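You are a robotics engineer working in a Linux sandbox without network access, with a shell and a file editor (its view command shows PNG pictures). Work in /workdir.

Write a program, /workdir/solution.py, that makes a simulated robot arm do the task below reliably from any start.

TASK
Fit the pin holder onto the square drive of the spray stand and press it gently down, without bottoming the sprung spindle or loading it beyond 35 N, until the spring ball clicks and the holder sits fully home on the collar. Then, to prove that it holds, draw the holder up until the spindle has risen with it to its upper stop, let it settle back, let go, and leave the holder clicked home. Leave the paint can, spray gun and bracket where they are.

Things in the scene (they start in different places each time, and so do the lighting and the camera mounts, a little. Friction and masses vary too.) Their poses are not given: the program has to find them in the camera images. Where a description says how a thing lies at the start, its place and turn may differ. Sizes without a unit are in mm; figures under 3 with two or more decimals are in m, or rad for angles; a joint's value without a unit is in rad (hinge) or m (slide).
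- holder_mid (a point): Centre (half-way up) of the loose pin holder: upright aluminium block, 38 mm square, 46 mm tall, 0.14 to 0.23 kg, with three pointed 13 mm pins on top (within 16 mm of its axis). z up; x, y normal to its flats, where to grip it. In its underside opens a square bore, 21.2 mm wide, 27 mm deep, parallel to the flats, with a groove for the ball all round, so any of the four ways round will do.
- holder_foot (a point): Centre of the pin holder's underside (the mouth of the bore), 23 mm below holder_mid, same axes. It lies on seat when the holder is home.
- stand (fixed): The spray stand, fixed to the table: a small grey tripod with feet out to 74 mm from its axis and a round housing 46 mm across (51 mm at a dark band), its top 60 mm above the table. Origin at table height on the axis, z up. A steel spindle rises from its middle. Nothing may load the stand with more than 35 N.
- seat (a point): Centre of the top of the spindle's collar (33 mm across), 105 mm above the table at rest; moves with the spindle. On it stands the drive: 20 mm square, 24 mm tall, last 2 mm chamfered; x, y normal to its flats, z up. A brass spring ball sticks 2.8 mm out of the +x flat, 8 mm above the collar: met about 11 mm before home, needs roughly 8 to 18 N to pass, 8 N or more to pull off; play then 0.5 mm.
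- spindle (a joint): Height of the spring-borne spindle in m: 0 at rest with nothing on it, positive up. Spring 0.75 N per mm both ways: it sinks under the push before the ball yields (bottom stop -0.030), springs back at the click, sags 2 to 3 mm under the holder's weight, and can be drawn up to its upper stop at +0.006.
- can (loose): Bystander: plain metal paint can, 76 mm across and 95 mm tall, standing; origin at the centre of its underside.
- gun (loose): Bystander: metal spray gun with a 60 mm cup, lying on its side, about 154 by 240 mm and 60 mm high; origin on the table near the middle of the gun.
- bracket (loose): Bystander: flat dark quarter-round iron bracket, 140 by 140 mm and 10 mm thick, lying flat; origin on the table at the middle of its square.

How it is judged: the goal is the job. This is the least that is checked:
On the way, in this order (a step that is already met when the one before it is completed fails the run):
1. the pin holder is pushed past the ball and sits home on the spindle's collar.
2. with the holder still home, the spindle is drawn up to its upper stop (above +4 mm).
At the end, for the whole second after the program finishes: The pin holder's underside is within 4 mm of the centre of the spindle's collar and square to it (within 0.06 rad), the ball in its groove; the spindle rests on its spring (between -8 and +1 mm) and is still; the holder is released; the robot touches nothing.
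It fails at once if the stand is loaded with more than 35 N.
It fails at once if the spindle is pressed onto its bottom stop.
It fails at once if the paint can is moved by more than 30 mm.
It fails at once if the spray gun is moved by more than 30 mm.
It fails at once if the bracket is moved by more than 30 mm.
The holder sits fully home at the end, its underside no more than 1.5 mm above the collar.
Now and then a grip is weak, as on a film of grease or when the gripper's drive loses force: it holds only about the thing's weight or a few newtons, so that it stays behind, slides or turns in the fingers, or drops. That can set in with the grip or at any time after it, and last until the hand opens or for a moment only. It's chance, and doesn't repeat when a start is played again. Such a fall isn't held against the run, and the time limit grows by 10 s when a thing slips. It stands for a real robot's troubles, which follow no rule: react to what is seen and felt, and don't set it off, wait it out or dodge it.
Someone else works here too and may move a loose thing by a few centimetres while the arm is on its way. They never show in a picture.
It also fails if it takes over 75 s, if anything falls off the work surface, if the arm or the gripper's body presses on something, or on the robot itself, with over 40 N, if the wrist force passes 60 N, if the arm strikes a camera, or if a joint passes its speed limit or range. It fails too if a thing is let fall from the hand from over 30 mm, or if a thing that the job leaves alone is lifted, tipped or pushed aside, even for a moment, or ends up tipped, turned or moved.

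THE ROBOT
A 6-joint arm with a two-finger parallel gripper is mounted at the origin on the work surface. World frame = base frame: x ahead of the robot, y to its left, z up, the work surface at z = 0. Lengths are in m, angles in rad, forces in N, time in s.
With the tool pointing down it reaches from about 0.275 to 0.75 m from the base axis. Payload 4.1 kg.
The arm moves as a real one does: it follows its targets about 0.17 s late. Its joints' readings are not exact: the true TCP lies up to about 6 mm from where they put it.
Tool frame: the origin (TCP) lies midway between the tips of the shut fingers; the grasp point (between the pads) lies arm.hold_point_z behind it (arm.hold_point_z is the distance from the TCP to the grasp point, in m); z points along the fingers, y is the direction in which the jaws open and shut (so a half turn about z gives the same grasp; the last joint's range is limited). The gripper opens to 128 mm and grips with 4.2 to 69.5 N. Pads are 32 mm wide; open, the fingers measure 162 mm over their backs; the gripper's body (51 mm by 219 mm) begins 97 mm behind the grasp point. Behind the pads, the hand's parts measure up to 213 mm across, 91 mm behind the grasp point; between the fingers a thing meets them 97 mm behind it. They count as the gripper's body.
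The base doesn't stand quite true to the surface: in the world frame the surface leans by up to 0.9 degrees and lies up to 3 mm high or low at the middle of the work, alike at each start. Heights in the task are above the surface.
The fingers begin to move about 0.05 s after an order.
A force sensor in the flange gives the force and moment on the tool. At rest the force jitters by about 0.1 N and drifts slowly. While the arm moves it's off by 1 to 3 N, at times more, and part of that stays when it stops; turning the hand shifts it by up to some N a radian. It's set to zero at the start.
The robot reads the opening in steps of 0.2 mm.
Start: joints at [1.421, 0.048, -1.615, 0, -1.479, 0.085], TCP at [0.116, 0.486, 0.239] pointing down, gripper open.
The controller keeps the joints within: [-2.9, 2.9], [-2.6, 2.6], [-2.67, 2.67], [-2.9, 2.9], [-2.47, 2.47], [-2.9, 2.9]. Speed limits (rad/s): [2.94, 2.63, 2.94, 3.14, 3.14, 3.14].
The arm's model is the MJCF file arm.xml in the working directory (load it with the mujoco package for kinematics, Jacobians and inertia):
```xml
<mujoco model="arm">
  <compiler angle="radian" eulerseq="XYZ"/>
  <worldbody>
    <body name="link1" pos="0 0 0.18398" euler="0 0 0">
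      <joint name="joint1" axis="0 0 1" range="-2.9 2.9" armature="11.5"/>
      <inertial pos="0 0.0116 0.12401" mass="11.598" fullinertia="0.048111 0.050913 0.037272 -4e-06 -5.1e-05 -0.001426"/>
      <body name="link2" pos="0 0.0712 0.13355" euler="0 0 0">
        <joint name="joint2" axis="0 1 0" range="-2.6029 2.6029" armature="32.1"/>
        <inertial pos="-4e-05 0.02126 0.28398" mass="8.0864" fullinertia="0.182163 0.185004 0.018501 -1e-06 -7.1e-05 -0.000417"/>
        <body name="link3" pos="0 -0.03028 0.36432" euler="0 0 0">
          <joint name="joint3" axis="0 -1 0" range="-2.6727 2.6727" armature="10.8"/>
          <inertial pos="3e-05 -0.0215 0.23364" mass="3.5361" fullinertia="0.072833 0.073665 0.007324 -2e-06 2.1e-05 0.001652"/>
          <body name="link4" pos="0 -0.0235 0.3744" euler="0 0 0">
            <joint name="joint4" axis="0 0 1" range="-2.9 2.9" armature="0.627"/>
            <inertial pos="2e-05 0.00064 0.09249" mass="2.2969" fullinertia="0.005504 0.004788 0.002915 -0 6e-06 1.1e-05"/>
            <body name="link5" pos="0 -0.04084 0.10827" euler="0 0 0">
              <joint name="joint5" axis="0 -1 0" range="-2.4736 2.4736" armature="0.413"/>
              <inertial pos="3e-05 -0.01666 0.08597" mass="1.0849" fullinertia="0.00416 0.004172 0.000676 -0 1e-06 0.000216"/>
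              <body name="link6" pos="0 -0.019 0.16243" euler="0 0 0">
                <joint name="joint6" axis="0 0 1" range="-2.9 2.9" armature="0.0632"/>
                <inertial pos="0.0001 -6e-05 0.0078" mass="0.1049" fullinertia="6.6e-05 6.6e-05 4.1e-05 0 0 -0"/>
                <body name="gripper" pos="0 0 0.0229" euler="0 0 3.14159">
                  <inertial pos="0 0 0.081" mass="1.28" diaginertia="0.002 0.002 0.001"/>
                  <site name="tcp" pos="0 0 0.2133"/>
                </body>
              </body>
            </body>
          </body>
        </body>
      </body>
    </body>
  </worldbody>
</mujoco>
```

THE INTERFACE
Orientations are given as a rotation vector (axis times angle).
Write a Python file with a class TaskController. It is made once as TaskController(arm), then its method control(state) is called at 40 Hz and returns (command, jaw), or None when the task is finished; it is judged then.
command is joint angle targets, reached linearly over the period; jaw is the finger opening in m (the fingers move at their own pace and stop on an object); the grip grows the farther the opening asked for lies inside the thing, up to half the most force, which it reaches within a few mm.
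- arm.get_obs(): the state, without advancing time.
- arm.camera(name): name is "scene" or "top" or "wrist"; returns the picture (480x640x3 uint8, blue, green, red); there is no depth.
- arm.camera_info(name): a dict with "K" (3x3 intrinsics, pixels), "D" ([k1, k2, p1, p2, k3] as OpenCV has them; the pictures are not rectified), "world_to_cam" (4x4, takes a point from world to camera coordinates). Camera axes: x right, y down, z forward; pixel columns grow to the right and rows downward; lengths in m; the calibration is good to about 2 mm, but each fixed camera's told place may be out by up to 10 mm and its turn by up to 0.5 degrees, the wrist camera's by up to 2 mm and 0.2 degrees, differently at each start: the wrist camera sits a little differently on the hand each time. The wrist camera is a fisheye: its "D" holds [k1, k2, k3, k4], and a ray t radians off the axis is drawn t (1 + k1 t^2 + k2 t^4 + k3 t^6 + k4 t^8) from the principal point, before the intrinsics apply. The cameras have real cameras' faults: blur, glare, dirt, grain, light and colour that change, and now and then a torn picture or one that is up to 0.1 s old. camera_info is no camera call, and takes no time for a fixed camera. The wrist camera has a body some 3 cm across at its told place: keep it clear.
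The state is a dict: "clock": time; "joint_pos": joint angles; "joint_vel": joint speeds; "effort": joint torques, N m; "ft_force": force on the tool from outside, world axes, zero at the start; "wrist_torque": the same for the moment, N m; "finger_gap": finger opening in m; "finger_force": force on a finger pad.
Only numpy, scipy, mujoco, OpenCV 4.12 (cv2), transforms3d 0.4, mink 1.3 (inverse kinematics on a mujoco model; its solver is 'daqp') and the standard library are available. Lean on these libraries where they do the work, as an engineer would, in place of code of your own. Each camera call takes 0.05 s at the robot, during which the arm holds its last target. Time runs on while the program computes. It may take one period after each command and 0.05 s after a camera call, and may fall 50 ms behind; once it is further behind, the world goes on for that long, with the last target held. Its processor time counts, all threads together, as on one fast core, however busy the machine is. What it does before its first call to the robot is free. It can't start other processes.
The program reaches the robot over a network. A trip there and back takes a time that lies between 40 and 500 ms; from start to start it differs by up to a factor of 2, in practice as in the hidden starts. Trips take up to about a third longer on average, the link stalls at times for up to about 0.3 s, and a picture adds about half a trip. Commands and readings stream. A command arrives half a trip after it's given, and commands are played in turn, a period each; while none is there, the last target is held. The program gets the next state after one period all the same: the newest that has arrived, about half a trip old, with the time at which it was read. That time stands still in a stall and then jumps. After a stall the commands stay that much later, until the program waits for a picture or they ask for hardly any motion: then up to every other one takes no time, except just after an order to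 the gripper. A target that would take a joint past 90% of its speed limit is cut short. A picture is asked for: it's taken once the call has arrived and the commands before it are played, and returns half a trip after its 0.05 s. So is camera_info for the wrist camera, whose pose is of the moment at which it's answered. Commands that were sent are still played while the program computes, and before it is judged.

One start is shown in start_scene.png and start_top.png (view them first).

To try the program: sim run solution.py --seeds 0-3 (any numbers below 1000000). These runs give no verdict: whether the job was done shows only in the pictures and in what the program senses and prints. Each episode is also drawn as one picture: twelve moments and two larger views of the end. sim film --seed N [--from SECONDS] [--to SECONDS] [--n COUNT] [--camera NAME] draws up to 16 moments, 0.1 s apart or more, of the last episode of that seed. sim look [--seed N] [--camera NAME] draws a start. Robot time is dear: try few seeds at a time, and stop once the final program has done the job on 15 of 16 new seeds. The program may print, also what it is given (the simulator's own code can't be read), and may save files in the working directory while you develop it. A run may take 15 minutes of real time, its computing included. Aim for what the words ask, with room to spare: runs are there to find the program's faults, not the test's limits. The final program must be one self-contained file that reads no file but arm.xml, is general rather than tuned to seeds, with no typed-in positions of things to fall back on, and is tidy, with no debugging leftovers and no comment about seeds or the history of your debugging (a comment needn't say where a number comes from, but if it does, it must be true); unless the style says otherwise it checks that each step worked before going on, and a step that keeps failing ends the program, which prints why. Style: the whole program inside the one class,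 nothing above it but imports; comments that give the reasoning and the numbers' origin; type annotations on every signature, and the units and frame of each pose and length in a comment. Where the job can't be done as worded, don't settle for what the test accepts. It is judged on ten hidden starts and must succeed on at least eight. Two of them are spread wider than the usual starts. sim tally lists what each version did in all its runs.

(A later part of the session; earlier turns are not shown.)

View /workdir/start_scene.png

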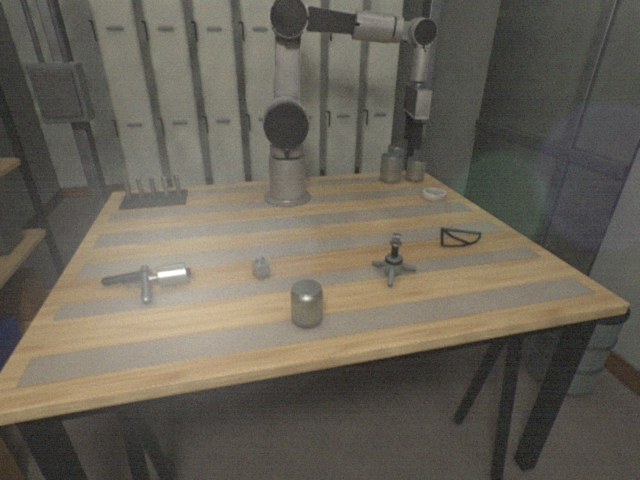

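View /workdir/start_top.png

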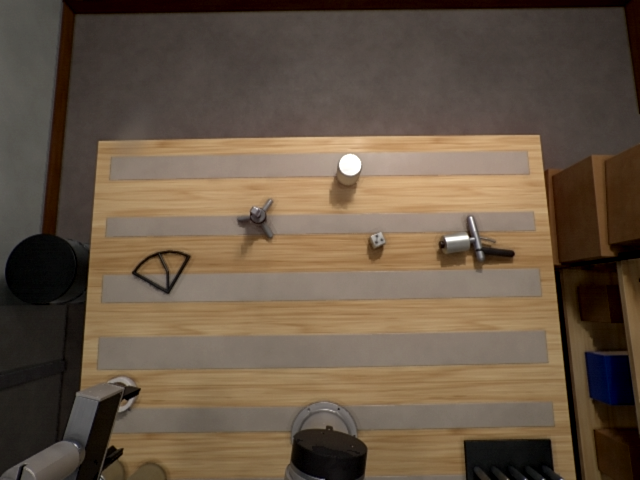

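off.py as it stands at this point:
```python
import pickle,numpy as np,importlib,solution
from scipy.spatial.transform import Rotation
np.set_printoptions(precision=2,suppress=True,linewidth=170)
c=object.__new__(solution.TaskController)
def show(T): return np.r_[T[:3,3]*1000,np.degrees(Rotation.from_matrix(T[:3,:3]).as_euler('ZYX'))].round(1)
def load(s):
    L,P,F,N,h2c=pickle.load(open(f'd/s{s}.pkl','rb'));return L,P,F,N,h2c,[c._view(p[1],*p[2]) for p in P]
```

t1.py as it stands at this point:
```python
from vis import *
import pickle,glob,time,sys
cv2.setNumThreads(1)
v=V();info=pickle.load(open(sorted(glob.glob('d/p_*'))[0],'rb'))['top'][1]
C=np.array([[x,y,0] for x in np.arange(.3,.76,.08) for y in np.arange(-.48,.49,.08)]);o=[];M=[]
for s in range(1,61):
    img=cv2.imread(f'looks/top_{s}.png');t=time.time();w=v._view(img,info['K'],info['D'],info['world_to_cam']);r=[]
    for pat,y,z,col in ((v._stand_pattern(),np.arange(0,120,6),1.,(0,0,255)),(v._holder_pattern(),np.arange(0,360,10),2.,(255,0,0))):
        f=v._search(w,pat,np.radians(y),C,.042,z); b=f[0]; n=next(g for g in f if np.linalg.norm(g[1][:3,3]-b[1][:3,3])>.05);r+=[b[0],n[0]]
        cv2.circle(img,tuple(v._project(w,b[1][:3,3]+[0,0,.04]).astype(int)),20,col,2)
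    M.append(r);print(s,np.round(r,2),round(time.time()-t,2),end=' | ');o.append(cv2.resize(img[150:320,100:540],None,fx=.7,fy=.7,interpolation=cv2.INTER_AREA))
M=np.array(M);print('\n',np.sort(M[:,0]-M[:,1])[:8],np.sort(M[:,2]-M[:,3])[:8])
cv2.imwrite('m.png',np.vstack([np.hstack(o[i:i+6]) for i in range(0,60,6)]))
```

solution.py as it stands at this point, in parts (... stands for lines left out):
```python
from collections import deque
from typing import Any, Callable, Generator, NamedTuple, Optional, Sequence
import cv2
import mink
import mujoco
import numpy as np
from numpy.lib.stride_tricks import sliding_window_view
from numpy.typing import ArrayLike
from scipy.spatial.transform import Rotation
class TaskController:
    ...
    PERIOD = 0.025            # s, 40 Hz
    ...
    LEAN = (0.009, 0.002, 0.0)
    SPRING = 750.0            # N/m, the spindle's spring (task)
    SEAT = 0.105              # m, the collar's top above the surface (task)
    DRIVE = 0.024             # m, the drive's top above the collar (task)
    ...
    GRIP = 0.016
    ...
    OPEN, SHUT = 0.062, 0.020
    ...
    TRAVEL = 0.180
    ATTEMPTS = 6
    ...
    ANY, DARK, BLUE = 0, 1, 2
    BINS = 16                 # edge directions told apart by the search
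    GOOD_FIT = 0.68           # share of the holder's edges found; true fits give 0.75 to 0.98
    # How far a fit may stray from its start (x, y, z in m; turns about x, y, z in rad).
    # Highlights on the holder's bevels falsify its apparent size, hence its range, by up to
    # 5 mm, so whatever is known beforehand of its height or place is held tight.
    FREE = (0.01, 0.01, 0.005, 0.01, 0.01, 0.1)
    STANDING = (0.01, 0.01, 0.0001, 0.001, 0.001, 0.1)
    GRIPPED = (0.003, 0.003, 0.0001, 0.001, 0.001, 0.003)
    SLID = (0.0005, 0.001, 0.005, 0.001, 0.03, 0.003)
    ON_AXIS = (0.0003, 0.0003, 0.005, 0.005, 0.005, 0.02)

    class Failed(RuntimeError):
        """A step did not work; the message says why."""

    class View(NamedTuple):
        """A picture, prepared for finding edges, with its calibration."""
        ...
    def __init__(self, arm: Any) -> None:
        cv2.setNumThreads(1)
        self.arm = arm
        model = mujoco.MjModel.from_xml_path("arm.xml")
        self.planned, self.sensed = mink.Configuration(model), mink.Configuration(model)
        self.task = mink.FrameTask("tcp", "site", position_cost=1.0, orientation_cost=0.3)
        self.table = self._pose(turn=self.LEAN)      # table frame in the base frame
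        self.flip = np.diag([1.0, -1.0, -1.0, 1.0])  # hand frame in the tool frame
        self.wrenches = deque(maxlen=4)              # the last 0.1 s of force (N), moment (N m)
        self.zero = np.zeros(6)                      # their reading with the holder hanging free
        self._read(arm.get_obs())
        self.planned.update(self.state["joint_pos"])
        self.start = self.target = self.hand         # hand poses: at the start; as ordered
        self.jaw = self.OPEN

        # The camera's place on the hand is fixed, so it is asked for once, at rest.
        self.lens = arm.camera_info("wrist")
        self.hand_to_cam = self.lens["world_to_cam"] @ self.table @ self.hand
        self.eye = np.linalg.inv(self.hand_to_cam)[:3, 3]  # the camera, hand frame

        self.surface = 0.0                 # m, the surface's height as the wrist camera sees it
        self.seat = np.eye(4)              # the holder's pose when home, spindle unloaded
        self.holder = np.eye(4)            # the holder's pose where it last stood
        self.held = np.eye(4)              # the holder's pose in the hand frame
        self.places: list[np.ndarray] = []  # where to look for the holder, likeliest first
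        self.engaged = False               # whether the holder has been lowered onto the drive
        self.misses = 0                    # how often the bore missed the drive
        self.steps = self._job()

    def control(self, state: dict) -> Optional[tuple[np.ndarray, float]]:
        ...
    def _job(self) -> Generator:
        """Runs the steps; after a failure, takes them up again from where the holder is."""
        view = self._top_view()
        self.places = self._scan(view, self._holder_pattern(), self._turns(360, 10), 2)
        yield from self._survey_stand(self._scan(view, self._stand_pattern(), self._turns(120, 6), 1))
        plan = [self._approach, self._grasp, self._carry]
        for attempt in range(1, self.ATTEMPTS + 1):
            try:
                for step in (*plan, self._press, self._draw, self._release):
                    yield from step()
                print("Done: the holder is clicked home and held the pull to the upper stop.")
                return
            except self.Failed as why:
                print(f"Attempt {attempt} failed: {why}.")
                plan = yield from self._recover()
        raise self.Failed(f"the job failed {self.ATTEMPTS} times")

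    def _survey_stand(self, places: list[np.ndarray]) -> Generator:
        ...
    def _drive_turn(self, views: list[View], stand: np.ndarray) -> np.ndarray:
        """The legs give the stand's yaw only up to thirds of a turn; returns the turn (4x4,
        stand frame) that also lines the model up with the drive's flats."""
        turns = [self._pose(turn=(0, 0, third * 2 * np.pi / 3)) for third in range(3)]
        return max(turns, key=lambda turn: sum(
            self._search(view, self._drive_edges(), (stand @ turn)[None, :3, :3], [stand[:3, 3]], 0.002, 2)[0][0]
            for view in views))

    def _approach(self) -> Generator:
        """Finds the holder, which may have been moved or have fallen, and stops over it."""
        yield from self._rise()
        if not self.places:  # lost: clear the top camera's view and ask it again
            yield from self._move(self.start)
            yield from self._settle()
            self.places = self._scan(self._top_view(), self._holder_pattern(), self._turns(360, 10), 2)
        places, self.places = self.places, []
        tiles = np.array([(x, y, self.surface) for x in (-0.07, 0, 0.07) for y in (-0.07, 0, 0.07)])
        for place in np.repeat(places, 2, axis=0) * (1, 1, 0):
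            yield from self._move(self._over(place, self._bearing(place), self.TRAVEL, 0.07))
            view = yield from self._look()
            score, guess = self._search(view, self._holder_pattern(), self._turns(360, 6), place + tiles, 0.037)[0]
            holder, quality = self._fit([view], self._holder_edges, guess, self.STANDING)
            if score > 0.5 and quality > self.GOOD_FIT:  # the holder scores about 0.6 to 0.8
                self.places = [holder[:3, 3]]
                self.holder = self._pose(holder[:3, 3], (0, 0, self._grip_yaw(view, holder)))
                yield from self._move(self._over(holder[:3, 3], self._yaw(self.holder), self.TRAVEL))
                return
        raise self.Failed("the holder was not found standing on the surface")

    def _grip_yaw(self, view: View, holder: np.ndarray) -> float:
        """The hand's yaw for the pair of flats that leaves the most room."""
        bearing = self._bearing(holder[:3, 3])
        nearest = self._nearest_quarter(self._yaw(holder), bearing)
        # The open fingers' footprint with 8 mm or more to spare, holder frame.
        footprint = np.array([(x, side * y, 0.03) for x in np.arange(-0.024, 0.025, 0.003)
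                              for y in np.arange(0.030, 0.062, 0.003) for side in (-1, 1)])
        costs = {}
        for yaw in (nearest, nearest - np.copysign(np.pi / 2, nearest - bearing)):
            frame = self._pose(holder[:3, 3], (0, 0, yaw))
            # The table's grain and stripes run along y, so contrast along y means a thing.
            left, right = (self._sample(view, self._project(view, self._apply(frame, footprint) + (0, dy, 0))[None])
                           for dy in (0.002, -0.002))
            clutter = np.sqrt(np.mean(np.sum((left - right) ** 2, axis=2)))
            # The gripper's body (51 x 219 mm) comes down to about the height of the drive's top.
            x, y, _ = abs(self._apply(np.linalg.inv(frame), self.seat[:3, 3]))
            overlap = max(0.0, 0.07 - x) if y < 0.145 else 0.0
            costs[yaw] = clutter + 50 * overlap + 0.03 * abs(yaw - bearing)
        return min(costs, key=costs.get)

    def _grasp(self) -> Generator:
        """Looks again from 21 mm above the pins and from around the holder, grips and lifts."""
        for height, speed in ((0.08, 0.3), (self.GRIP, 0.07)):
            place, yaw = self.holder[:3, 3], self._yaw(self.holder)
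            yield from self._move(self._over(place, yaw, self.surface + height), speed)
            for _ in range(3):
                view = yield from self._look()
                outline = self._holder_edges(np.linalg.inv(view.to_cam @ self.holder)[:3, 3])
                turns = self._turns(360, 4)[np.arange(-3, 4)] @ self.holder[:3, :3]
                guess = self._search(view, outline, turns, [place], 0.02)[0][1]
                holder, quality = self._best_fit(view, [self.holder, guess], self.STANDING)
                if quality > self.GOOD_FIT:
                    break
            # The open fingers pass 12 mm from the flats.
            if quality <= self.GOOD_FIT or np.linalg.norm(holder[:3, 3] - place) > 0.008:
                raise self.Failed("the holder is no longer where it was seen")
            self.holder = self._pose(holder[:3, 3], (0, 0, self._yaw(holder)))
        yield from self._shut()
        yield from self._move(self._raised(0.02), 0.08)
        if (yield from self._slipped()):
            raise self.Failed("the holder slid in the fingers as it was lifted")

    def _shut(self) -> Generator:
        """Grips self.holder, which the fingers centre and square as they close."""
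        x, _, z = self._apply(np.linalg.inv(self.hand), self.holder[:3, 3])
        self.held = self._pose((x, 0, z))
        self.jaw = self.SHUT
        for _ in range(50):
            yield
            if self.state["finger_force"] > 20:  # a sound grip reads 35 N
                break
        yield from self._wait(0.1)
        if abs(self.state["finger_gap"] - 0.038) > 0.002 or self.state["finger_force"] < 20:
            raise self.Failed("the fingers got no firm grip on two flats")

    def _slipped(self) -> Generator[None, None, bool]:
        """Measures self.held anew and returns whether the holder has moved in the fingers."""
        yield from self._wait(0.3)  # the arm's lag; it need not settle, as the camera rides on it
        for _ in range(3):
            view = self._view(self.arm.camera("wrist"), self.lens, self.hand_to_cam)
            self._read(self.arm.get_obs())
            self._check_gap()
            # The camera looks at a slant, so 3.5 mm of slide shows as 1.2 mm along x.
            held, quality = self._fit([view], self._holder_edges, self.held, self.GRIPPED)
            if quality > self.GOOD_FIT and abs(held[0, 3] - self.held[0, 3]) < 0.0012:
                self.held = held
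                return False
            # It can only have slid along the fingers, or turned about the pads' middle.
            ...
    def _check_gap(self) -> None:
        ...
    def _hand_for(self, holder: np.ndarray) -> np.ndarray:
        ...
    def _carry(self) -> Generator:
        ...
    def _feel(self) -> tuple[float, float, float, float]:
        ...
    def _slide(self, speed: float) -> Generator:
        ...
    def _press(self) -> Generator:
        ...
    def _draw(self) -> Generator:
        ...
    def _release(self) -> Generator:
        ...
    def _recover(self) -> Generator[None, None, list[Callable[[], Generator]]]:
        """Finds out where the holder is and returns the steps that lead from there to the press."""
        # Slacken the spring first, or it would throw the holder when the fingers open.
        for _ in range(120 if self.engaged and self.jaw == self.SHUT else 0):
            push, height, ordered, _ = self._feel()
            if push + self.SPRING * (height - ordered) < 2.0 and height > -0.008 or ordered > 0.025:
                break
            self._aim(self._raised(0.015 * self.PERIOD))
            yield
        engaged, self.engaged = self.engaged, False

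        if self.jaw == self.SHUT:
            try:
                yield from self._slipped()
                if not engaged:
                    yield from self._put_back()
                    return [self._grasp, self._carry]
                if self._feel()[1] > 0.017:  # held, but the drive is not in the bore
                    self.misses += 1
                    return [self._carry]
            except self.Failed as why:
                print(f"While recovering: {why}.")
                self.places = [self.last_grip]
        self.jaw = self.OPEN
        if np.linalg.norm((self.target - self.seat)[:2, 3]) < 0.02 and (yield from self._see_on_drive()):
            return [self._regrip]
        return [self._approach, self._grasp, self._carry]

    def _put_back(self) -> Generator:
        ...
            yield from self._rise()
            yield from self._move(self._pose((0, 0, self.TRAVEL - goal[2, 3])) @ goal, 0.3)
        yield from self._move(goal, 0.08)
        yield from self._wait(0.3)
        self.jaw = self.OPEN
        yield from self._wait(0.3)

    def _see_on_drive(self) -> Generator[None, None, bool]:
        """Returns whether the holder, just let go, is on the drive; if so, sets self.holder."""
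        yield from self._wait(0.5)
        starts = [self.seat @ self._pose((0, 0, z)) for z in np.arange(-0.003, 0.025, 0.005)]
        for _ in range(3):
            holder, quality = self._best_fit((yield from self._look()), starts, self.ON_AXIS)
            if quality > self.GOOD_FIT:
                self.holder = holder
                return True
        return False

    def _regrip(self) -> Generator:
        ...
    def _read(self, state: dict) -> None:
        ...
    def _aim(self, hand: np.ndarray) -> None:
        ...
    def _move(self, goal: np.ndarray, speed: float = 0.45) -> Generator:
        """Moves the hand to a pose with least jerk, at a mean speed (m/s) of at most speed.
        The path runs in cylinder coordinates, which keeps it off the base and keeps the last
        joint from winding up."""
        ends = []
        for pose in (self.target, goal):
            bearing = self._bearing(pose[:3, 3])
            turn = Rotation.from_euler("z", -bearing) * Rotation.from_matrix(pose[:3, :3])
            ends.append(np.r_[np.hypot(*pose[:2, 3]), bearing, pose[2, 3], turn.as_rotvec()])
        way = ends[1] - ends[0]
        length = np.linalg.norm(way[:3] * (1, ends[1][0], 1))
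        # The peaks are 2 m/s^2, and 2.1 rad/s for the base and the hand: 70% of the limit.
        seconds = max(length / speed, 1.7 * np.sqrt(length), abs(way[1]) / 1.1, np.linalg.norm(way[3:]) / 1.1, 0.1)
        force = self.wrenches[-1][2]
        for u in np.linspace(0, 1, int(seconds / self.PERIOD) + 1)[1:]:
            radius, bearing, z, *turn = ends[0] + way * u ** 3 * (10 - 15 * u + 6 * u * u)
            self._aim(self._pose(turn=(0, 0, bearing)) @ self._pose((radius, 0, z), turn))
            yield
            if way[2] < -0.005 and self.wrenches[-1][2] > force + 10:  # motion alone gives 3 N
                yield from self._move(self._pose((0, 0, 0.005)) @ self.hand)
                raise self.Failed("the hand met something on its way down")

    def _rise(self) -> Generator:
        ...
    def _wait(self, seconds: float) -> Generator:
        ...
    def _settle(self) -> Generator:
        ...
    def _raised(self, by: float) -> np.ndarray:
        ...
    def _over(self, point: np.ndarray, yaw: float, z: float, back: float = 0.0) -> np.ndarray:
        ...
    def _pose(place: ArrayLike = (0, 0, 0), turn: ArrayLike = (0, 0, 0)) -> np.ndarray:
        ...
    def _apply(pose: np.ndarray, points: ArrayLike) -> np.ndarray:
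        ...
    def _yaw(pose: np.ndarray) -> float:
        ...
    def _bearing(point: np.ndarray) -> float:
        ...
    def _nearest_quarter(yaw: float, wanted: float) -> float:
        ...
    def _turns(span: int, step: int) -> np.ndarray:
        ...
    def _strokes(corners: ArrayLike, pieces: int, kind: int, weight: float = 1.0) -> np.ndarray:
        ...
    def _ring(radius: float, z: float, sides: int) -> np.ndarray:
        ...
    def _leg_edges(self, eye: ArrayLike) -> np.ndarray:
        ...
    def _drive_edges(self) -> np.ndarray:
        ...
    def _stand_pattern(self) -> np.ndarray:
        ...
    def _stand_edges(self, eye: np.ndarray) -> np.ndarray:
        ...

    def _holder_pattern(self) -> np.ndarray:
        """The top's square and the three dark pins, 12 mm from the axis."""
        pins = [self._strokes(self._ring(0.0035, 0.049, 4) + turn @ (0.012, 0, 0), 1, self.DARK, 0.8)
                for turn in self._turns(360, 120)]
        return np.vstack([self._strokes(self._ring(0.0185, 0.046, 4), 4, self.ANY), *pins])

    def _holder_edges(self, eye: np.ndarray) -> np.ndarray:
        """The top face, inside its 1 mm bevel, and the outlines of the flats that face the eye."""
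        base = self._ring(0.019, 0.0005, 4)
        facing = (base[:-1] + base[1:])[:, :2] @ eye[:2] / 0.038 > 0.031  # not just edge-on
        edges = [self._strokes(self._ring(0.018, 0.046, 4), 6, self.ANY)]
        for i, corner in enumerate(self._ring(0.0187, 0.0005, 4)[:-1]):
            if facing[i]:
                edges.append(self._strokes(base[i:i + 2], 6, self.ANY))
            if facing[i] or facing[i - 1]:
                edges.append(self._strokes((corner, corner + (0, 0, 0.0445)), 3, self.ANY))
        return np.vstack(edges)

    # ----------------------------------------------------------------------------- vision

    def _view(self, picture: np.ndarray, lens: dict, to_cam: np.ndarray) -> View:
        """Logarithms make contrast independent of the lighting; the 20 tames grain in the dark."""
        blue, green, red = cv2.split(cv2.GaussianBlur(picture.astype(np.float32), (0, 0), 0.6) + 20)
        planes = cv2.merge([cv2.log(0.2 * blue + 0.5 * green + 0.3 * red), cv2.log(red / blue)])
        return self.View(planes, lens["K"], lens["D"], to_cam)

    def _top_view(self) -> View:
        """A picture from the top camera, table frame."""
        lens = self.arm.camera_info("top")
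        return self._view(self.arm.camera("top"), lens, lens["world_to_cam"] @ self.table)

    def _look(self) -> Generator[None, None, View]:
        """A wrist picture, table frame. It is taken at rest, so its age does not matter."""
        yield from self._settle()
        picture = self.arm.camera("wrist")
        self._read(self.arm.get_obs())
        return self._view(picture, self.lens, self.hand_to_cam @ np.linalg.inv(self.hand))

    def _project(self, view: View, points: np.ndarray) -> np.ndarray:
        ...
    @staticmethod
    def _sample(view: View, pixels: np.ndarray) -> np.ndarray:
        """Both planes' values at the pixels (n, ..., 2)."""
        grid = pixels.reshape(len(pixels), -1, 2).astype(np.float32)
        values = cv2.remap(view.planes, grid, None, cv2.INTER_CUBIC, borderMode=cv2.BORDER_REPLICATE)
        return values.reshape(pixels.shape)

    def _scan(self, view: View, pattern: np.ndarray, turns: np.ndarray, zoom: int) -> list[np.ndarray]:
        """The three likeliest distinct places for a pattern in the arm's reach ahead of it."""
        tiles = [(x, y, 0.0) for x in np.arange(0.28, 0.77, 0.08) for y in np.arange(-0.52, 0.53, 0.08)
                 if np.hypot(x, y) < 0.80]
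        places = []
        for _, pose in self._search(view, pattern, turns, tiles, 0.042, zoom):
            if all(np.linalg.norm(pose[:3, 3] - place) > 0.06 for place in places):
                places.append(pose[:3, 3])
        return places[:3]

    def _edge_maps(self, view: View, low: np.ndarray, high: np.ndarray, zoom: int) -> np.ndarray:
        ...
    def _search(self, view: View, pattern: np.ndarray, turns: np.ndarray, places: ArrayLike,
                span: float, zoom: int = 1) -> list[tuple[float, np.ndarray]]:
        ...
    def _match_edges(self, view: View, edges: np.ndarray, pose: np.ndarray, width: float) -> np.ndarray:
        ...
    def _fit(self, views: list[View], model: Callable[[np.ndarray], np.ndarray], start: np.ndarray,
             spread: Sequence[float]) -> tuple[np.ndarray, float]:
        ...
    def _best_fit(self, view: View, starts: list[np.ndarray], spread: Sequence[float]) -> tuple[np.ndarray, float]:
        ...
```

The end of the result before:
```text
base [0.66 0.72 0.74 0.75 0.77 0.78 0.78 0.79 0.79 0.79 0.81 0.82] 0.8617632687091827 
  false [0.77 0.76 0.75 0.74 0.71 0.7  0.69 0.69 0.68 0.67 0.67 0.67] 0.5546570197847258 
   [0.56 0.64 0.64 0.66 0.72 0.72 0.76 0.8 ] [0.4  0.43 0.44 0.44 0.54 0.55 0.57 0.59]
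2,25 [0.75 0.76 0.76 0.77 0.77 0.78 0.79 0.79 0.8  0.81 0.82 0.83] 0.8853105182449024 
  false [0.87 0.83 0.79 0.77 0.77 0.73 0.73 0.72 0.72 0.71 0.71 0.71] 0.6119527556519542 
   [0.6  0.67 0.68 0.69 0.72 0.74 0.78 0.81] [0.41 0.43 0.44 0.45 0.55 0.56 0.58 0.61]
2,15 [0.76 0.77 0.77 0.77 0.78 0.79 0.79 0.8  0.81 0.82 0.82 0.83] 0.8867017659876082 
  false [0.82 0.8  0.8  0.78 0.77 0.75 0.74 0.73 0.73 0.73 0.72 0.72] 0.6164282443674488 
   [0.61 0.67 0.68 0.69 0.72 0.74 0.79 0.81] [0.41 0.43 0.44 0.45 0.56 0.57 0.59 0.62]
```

```bash
cd /workdir; python - <<'E'
s=open('solution.py').read()
def rep(a,b):
    global s
    assert a in s,a
    s=s.replace(a,b)
def between(a,b,new):
    global s
    i=s.index(a);j=s.index(b,i);s=s[:i]+new+s[j:]
between('        """Logarithms make contrast','        planes = cv2.merge','''        """Takes off the veil of glare, then logarithms, so that contrast does not depend on
        the lighting; the 25 grey levels added tame the grain in the dark."""
        smooth = cv2.GaussianBlur(picture.astype(np.float32), (0, 0), 0.6)
        veil = np.percentile(smooth[::4, ::4], 2, axis=(0, 1)).astype(np.float32)
        blue, green, red = cv2.split(np.maximum(smooth - veil, 0) + 25)
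''')
between('        view = self._top_view()\n        self.places','        plan = [self._approach','''        self.overview = self._top_view()
        self.places = self._scan(self.overview, self._holder_pattern(), self._turns(360, 10), 2)
        yield from self._survey_stand(self._scan(self.overview, self._stand_pattern(), self._turns(120, 6), 1))
''')
between('    def _approach','    def _shut','''    def _approach(self) -> Generator:
        """Finds the holder, which may have been moved or have fallen, and stops over it."""
        yield from self._rise()
        if not self.places:  # lost: clear the top camera's view and ask it again
            yield from self._move(self.start)
            yield from self._settle()
            self.places = self._scan(self._top_view(), self._holder_pattern(), self._turns(360, 10), 2)
        queue, self.places = list(np.repeat(self.places, 2, axis=0)), []  # a picture may be torn
        for _ in range(8):
            if not queue:
                break
            place = queue.pop(0)
            yield from self._move(self._over(place, self._bearing(place), self.TRAVEL, 0.07))
            view = yield from self._look()
            merit, holder, lying = self._spot_holder(view, place)
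            if merit < 1.3:  # the holder gives about 1.4 to 1.8, other things up to 1.2
                continue
            self.places = [holder[:3, 3]]
            if np.linalg.norm((holder[:3, 3] - place)[:2]) > 0.05:  # judge it from straight above
                queue.insert(0, holder[:3, 3])
            elif lying:
                queue.insert(0, (yield from self._stand_up(view, holder)))
            else:
                self.holder = self._pose(holder[:3, 3], (0, 0, self._grip_yaw(view, holder)))
                yield from self._move(self._over(holder[:3, 3], self._yaw(self.holder), self.TRAVEL))
                return
        raise self.Failed("the holder was not found")

    def _spot_holder(self, view: View, place: np.ndarray) -> tuple[float, np.ndarray, bool]:
        """The best match within 0.1 m of a place: its search score plus its fit's quality, its
        pose, and whether that is of the holder lying on its side, as it may after a drop."""
        tiles = [(place[0] + x, place[1] + y, self.surface) for x in (-0.07, 0, 0.07) for y in (-0.07, 0, 0.07)]
        shapes = [(False, self._holder_pattern(), self._holder_edges)]
        if self.dropped:
            shapes.append((True, self._lying_pattern(), self._lying_edges))
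        matches = []
        for lying, pattern, model in shapes:
            score, guess = self._search(view, pattern, self._turns(360, 6), tiles, 0.037)[0]
            pose, quality = self._fit([view], model, guess, self.STANDING)
            matches.append((score + quality, pose, lying))
        return max(matches, key=lambda match: match[0])

    def _grip_yaw(self, view: View, holder: np.ndarray) -> float:
        """The hand's yaw for the pair of flats that leaves the most room."""
        bearing = self._bearing(holder[:3, 3])
        nearest = self._nearest_quarter(self._yaw(holder), bearing)
        costs = {}
        for yaw in (nearest, nearest - np.copysign(np.pi / 2, nearest - bearing)):
            frame = self._pose(holder[:3, 3], (0, 0, yaw))
            # The open fingers' footprints, with 8 mm or more to spare.
            clutter = max(self._clutter(view, frame, (-0.024, 0.024), (side * 0.03, side * 0.06), 0.03)
                          for side in (-1, 1))
            costs[yaw] = clutter + 50 * self._overhang(frame) + 0.04 * abs(yaw - bearing)
        return min(costs, key=costs.get)

    def _overhang(self, hand: np.ndarray) -> float:
        """How deep (m) the drive lies within 45 mm of the gripper's body, seen from above. At
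        a pick the body (51 x 219 mm) comes down to about the height of the drive's top."""
        x, y, _ = abs(self._apply(np.linalg.inv(hand), self.seat[:3, 3]))
        return max(0.0, min(0.07 - x, 0.155 - y))

    def _grasp(self) -> Generator:
        """Looks again from 21 mm above the pins and from around the holder, grips and lifts."""
        for height, speed in ((0.08, 0.3), (self.GRIP, 0.07)):
            place = self.holder[:3, 3]
            yield from self._move(self._over(place, self._yaw(self.holder), self.surface + height), speed)
            for _ in range(3):
                view = yield from self._look()
                outline = self._holder_edges(np.linalg.inv(view.to_cam @ self.holder)[:3, 3])
                turns = self._turns(360, 4)[np.arange(-3, 4)] @ self.holder[:3, :3]
                guess = self._search(view, outline, turns, [place], 0.02)[0][1]
                holder, quality = self._best_fit(view, [self.holder, guess], self.STANDING)
                if quality > self.GOOD_FIT:
                    break
            # The open fingers pass 12 mm from the flats.
            if quality <= self.GOOD_FIT or np.linalg.norm(holder[:3, 3] - place) > 0.008:
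                raise self.Failed("the holder is no longer where it was seen")
            self.holder = self._pose(holder[:3, 3], (0, 0, self._yaw(holder)))
        yield from self._shut()
        yield from self._move(self._raised(0.02), 0.08)
        if (yield from self._slipped()):
            raise self.Failed("the holder slid in the fingers as it was lifted")

''')
rep('''        self.engaged = False               # whether''','''        self.dropped = False               # whether the holder has fallen, and may lie on its side
        self.engaged = False               # whether''')
rep('''                self.places = [self.last_grip]
''','''                self.dropped = True
                self.places = [self.last_grip, (self.last_grip + self.holder[:3, 3]) / 2]
''')
rep('''    def _see_on_drive''','''    def _stand_up(self, view: View, lying: np.ndarray) -> Generator[None, None, np.ndarray]:
        """Stands the lying holder on its foot at a free spot, and returns that spot."""
        # The pins are at the end that shows more contrast across the axis.
        lying = max((lying, lying @ self._pose(turn=(0, 0, np.pi))),
                    key=lambda pose: self._clutter(view, pose, (0.026, 0.034), (-0.014, 0.014), 0.02, pose[:3, 1]))
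        # The camera's side of the hand goes to the pins, to come uppermost. Where the last
        # joint cannot turn that far, the closing fingers square the holder up.
        place, bearing = lying[:3, 3], self._bearing(lying[:3, 3])
        yaw = bearing + np.clip((self._yaw(lying) - bearing + np.pi) % (2 * np.pi) - np.pi, -2.85, 2.85)
        grip = self._over(place, yaw, self.surface + 0.011, -0.003)  # the pads 3 mm above the axis
        if self._overhang(grip) > 0.025:
            raise self.Failed("the holder lies too near the stand to be gripped")
        yield from self._move(self._pose((0, 0, self.TRAVEL - grip[2, 3])) @ grip)
        yield from self._move(self._pose((0, 0, 0.05)) @ grip)
        yield from self._move(grip, 0.06)
        yield from self._wait(0.4)
        try:
            yield from self._shut()
            yield from self._rise()
            # Pitching the hand by 1.15 rad keeps its body 15 mm off the surface and leaves the
            # holder leaning by 0.42 rad, well short of the 0.62 at which it would fall back.
            spot = self._free_spot()
            pitched = spot @ self._pose(turn=(0, -1.15, 0))
            edge = np.array([-0.026, 0.0, -0.011])  # the foot's edge that lands, hand frame
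            pitched[:3, 3] += (0, 0, 0.002) - pitched[:3, :3] @ edge
            above = self._pose((0, 0, self.TRAVEL - pitched[2, 3])) @ pitched
            yield from self._move(self._over(spot[:3, 3], self._yaw(spot), self.TRAVEL), 0.3)
            yield from self._move(above, 0.3)
            self._check_gap()
            yield from self._move(self._pose((0, 0, 0.015)) @ pitched, 0.2)
            yield from self._move(pitched, 0.02)
            yield from self._wait(0.4)
        finally:
            self.jaw = self.OPEN
        self.places = [spot[:3, 3]]
        yield from self._wait(0.5)
        yield from self._move(above)
        return spot[:3, 3]

    def _free_spot(self) -> np.ndarray:
        """The pose on the surface, x along the fingers, with the most room for the pitched
        hand and wrist, which reach 0.4 m behind it. Pointing across the base's bearing keeps
        the wrist within reach and away from its singular pose."""
        spots = [self._pose(turn=(0, 0, bearing)) @ self._pose((radius, 0, self.surface), (0, 0, side * np.pi / 2))
                 for radius in (0.33, 0.39, 0.45) for bearing in (-0.6, -0.3, 0, 0.3, 0.6) for side in (-1, 1)]
        return min(spots, key=lambda spot: self._clutter(self.overview, spot, (-0.4, 0.12), (-0.14, 0.14), 0.03)
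                   + 0.002 * abs(self._yaw(spot) - self._yaw(self.target)))

    def _see_on_drive''')
rep('''        length = np.linalg.norm(way[:3] * (1, ends[1][0], 1))
''','''        # Tilting the hand swings the wrist, 0.4 m behind the TCP.
        length = np.linalg.norm(way[:3] * (1, ends[1][0], 1)) + 0.4 * np.linalg.norm((goal - self.target)[:3, 2])
''')
between('    def _holder_edges','    # ----------------------------------------------------------------------------- vision','''    def _holder_edges(self, eye: np.ndarray) -> np.ndarray:
        """The standing holder's block."""
        return self._block_edges(eye, np.array([0.019, 0.019, 0.046]))

    def _lying_pattern(self) -> np.ndarray:
        """The flat that is uppermost when the holder lies on its side."""
        return self._lying_edges(np.array([0, 0, 1.0]))

    def _lying_edges(self, eye: np.ndarray) -> np.ndarray:
        """The lying holder's block; origin on the surface under its middle, x along its axis."""
        return self._block_edges(eye, np.array([0.023, 0.019, 0.038]))

    def _block_edges(self, eye: np.ndarray, corner: np.ndarray) -> np.ndarray:
        """A block on z = 0, given by an upper corner: its top face, inside the 1 mm bevel, and
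        the outlines of the sides that face the eye."""
        signs = self._ring(1.0, 1.0, 4)
        base, posts = signs * (*corner[:2], 0.0005), signs * (corner - (0.0003, 0.0003, 0.001))
        outward = (signs[:-1] + signs[1:])[:, :2] / 2
        facing = outward @ eye[:2] > abs(outward) @ corner[:2] + 0.012  # and not just edge-on
        edges = [self._strokes(signs * (corner - (0.001, 0.001, 0)), 6, self.ANY)]
        for i in range(4):
            if facing[i]:
                edges.append(self._strokes(base[i:i + 2], 6, self.ANY))
            if facing[i] or facing[i - 1]:
                edges.append(self._strokes((posts[i] * (1, 1, 0), posts[i]), 3, self.ANY))
        return np.vstack(edges)

''')
rep('''    def _scan(self''','''    def _clutter(self, view: View, frame: np.ndarray, xs: tuple[float, float], ys: tuple[float, float],
                 z: float, along: ArrayLike = (0, 1, 0)) -> float:
        """The contrast over 4 mm along a direction (table frame), within a rectangle at height
        z in a frame. The surface's grain and stripes run along y, so contrast along y means
        that a thing is there."""
        grid = np.stack(np.meshgrid(np.linspace(*xs, 60), np.linspace(*ys, 40), z), -1).reshape(40, 60, 3)
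        ahead, behind = (self._sample(view, self._project(view, self._apply(frame, grid) + np.multiply(step, along)))
                         for step in (0.002, -0.002))
        return float(np.sqrt(np.mean(np.sum((ahead - behind) ** 2, axis=2))))

    def _scan(self''')
rep("ON_AXIS = (0.0003, 0.0003,","ON_AXIS = (0.0005, 0.0005,")
open('solution.py','w').write(s)
E
sed -i 's/_right/_stand_up/g' devtail.py
cat > t8.py <<'E'
from off import *
import cv2,time,glob
c.dropped=True;C=solution.TaskController
for s in (7,9,12,14,15,17,18):
    L,P,F,N,h2c,W=load(s);c.surface=L[-1]['seat'][2,3]-.105;c.seat=L[-1]['seat']
    for i,p in enumerate(P):
        if abs(p[3][2,3]-.18)<.002 and any(f[0]==i and abs(f[3][2,3])<.005 and f[5]=='_holder_edges' for f in F):
            pl=c._apply(p[3],(.07,0,0));c.dropped=False;a=c._spot_holder(W[i],pl);c.dropped=True;b=c._spot_holder(W[i],pl)
            tiles=[(pl[0]+x,pl[1]+y,c.surface) for x in (-.07,0,.07) for y in (-.07,0,.07)];sc,g=c._search(W[i],c._lying_pattern(),c._turns(180,6),tiles,.037)[0];T,q=c._fit([W[i]],c._lying_edges,g,C.STANDING)
            print(s,i,'standing %.2f lying %.2f+%.2f=%.2f'%(a[0],sc,q,sc+q),b[2],show(b[1]),[round(c._clutter(W[i],p,(.026,.034),(-.014,.014),.02,p[:3,1]),2) for p in (T,T@c._pose(turn=(0,0,np.pi)))])
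    c.overview=W[0];c.target=P[4][3];t=time.time();print('   spot',show(c._free_spot()),round(time.time()-t,2))
info=pickle.load(open(sorted(glob.glob('d/p_*'))[0],'rb'))['top'][1];M=[]
tiles=[(x,y,0.) for x in np.arange(.28,.77,.08) for y in np.arange(-.52,.53,.08) if np.hypot(x,y)<.8]
for s in range(1,61):
    w=c._view(cv2.imread(f'looks/top_{s}.png'),info,info['world_to_cam']);r=[]
    for pat,t,z in ((c._stand_pattern(),c._turns(120,6),1),(c._holder_pattern(),c._turns(360,10),2)):
        f=c._search(w,pat,t,tiles,.042,z);b=f[0];n=next(g for g in f if np.linalg.norm(g[1][:3,3]-b[1][:3,3])>.06);r.append(b[0]-n[0])
    M.append(r)
print(np.sort(M,0)[:8].T,np.argsort(M,0)[:8].T+1)
E
python t8.py
```

```text
7 4 standing 1.71 lying 0.76+0.80=1.55 False [533.6 319.1  -0.8  81.2  -0.    0. ] [0.1, 0.02]
   spot [315.3  97.5  -0.8 -72.8   0.    0. ] 0.05
9 4 standing 1.69 lying 0.75+0.68=1.43 False [ 608.   142.6    0.4 -174.4   -0.    -0. ] [0.07, 0.02]
   spot [429.9 133.    0.4 -72.8   0.    0. ] 0.05
12 4 standing 1.74 lying 0.74+0.64=1.38 False [526.6 314.6   0.1 -58.   -0.    0. ] [0.04, 0.03]
   spot [372.6 115.3   0.1 -72.8   0.    0. ] 0.05
14 4 standing 1.61 lying 0.70+0.76=1.46 False [459.   65.4  -1.1 145.2   0.    0. ] [0.05, 0.21]
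   spot [315.3 -97.5  -1.1  72.8   0.    0. ] 0.04
15 4 standing 1.78 lying 0.73+0.88=1.61 False [ 606.7 -236.7   -0.1   18.3   -0.     0. ] [0.01, 0.03]
   spot [315.3  97.5  -0.1 -72.8   0.    0. ] 0.06
17 4 standing 1.79 lying 0.78+0.82=1.60 False [ 465.7 -246.7   -1.4  -50.2   -0.     0. ] [0.08, 0.02]
17 13 standing 1.07 lying 0.62+0.57=1.19 True [ 663.5   88.6   -1.4 -172.4   -0.     0. ] [0.18, 0.11]
17 14 standing 1.14 lying 0.59+0.57=1.16 True [670.8  95.6  -1.4 114.5  -0.   -0. ] [0.19, 0.13]
17 16 standing 1.33 lying 0.82+0.76=1.58 True [ 677.3 -109.3   -1.4  120.1   -0.     0. ] [0.01, 0.24]
17 18 standing 1.34 lying 0.83+0.83=1.66 True [ 677.4 -109.2   -1.4  119.7   -0.     0. ] [0.03, 0.3]
17 22 standing 1.30 lying 0.84+0.79=1.63 True [ 677.3 -108.9   -1.4  119.6   -0.     0. ] [0.02, 0.28]
17 25 standing 1.36 lying 0.85+0.77=1.62 True [ 677.3 -108.9   -1.4  120.1   -0.     0. ] [0.02, 0.28]
   spot [ 315.3  -97.5   -1.4 -107.2    0.     0. ] 0.04
18 4 standing 1.16 lying 0.60+0.48=1.07 False [ 567.6  463.9   -0.7 -172.7   -0.    -0. ] [0.14, 0.07]
18 5 standing 1.15 lying 0.60+0.57=1.17 True [491.2 468.8  -0.7  87.5  -0.    0. ] [0.1, 0.11]
18 6 standing 1.49 lying 0.70+0.82=1.51 True [454.4 178.2  -0.7 -69.   -0.    0. ] [0.02, 0.01]
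18 15 standing 1.39 lying 0.71+0.70=1.41 True [582.1  10.9  -0.7 132.5   0.   -0. ] [0.03, 0.06]
   spot [ 371.4 -254.1   -0.7   55.6    0.     0. ] 0.05
[[0.12 0.14 0.14 0.15 0.15 0.17 0.18 0.19]
 [0.   0.01 0.08 0.12 0.13 0.13 0.13 0.14]] [[47 12 23 46 48 21  8 34]
 [14 18  2 44 21  9 19 56]]
```

```bash
cd /workdir; python - <<'E'
s=open('solution.py').read()
s=s.replace("            matches.append((score + quality, pose, lying))","            # The lying model, having no pins to find, scores the more easily.\n            matches.append((score + quality - 0.12 * lying, pose, lying))")
s=s.replace("keeps its body 15 mm off","keeps its body 45 mm off")
open('solution.py','w').write(s)
E
cat > t9.py <<'E'
import numpy as np,solution,time
np.set_printoptions(precision=2,suppress=True,linewidth=170)
class A:
    hold_point_z=.0115
    def get_obs(s):return dict(joint_pos=np.array([1.421,.048,-1.615,0,-1.479,.085]),joint_vel=np.zeros(6),ft_force=np.zeros(3),wrist_torque=np.zeros(3),finger_gap=.038,finger_force=35,clock=0)
    def camera_info(s,n):return dict(world_to_cam=np.eye(4))
rng=np.random.default_rng(0)
for k in range(14):
    c=solution.TaskController(A());c._clutter=lambda *a:0;r=rng.choice([.33,.39,.45]);b=rng.choice([-.6,0,.6]);sd=rng.choice([-1,1])
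    c._free_spot=lambda:c._pose(turn=(0,0,b))@c._pose((r,0,0),(0,0,sd*np.pi/2))
    p=np.array([rng.uniform(.35,.68),rng.uniform(-.3,.3),0]);Q=[];E=[]
    def g():
        yield from c._move(c._over(p,c._bearing(p),.18,.07)); yield from c._stand_up(None,c._pose(p,(0,0,rng.uniform(-3.14,3.14))))
        q=c.target[:3,3];yield from c._move(c._over(q,c._bearing(q),.18,.07))
    for _ in g():
        Q.append(c.planned.q);c._read(dict(A().get_obs(),joint_pos=Q[-1]));E.append(np.abs(c.hand-c.target).max())
    Q=np.array(Q);print(r,b,sd,len(Q)/40,Q.min(0),Q.max(0),abs(np.diff(Q,axis=0)).max(0)*40,round(max(E),4))
E
python t9.py
```

```text
0.45 0.0 1 13.9 [-0.66 -0.37 -2.11  0.   -1.84 -2.56] [ 1.42  0.83 -1.52  0.86 -0.98  0.1 ] [2.05 1.56 0.93 1.47 1.03 3.3 ] 0.0
0.33 0.0 1 11.775 [-0.83 -0.78 -2.35  0.   -1.86 -2.7 ] [ 1.42  0.69 -1.5   0.74 -1.05  0.14] [2.03 1.95 0.92 1.41 0.92 3.65] 0.0
0.39 0.6 -1 16.125 [ 0.64 -0.58 -2.34 -0.7  -1.76 -2.71] [ 1.45  0.73 -1.62  0.01 -0.97  2.77] [1.51 1.76 0.99 1.3  1.1  3.26] 0.0
0.45 0.6 1 11.775 [-0.07 -0.38 -2.11  0.   -1.84 -2.54] [ 1.42  0.83 -1.53  0.86 -0.98  0.31] [1.56 1.57 0.93 1.48 1.03 3.31] 0.0
0.33 -0.6 -1 14.775 [-0.48 -0.78 -2.44 -0.62 -1.78 -1.54] [ 1.42  0.68 -1.62  0.01 -0.97  2.83] [2.04 1.96 0.81 1.18 1.08 3.29] 0.0
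0.39 0.0 1 16.825 [-0.74 -0.56 -2.23  0.   -1.84 -2.62] [ 1.42  0.76 -1.54  0.81 -1.04  2.9 ] [1.75 1.75 0.9  1.45 0.93 3.48] 0.0065
0.45 0.6 -1 11.575 [ 0.26 -0.39 -2.22 -0.77 -1.75  0.07] [ 1.42  0.81 -1.47  0.01 -1.06  2.7 ] [1.69 1.56 0.89 1.37 0.91 3.18] 0.0
0.45 0.6 -1 12.275 [ 0.08 -0.39 -2.22 -0.77 -1.75  0.07] [ 1.42  0.81 -1.43  0.01 -1.07  2.7 ] [1.65 1.56 0.88 1.37 0.9  3.18] 0.0
0.39 0.0 1 12.05 [-0.74 -0.56 -2.23  0.   -1.84 -2.62] [ 1.42  0.76 -1.14  0.81 -1.16  0.11] [1.68 1.75 1.73 1.45 0.85 3.48] 0.0
0.45 -0.6 -1 11.725 [-0.51 -0.37 -2.22 -0.77 -1.75  0.08] [ 1.42  0.83 -1.53  0.01 -1.04  2.69] [1.75 1.55 0.9  1.36 0.93 3.16] 0.0
0.33 0.6 -1 16.75 [-0.36 -0.8  -2.45 -0.62 -1.78 -2.45] [ 1.58  0.67 -1.37  0.01 -1.09  2.84] [1.75 1.97 0.81 1.19 0.89 3.31] 0.0
0.33 0.0 1 13.425 [-0.83 -0.78 -2.35  0.   -1.86 -2.77] [ 1.42  0.69 -1.62  0.74 -0.99  0.14] [2.03 1.95 0.85 1.41 1.01 3.65] 0.0
0.45 0.0 1 14.925 [-0.66 -0.37 -2.11  0.   -1.84 -2.54] [ 1.42  0.83 -1.52  0.86 -1.02  2.1 ] [1.63 1.56 0.93 1.47 0.96 3.3 ] 0.0
0.33 0.6 -1 13.55 [-0.29 -0.8  -2.45 -0.62 -1.78  0.08] [ 1.58  0.67 -1.62  0.01 -1.01  2.84] [1.9  1.97 0.81 1.19 0.97 3.31] 0.0
```

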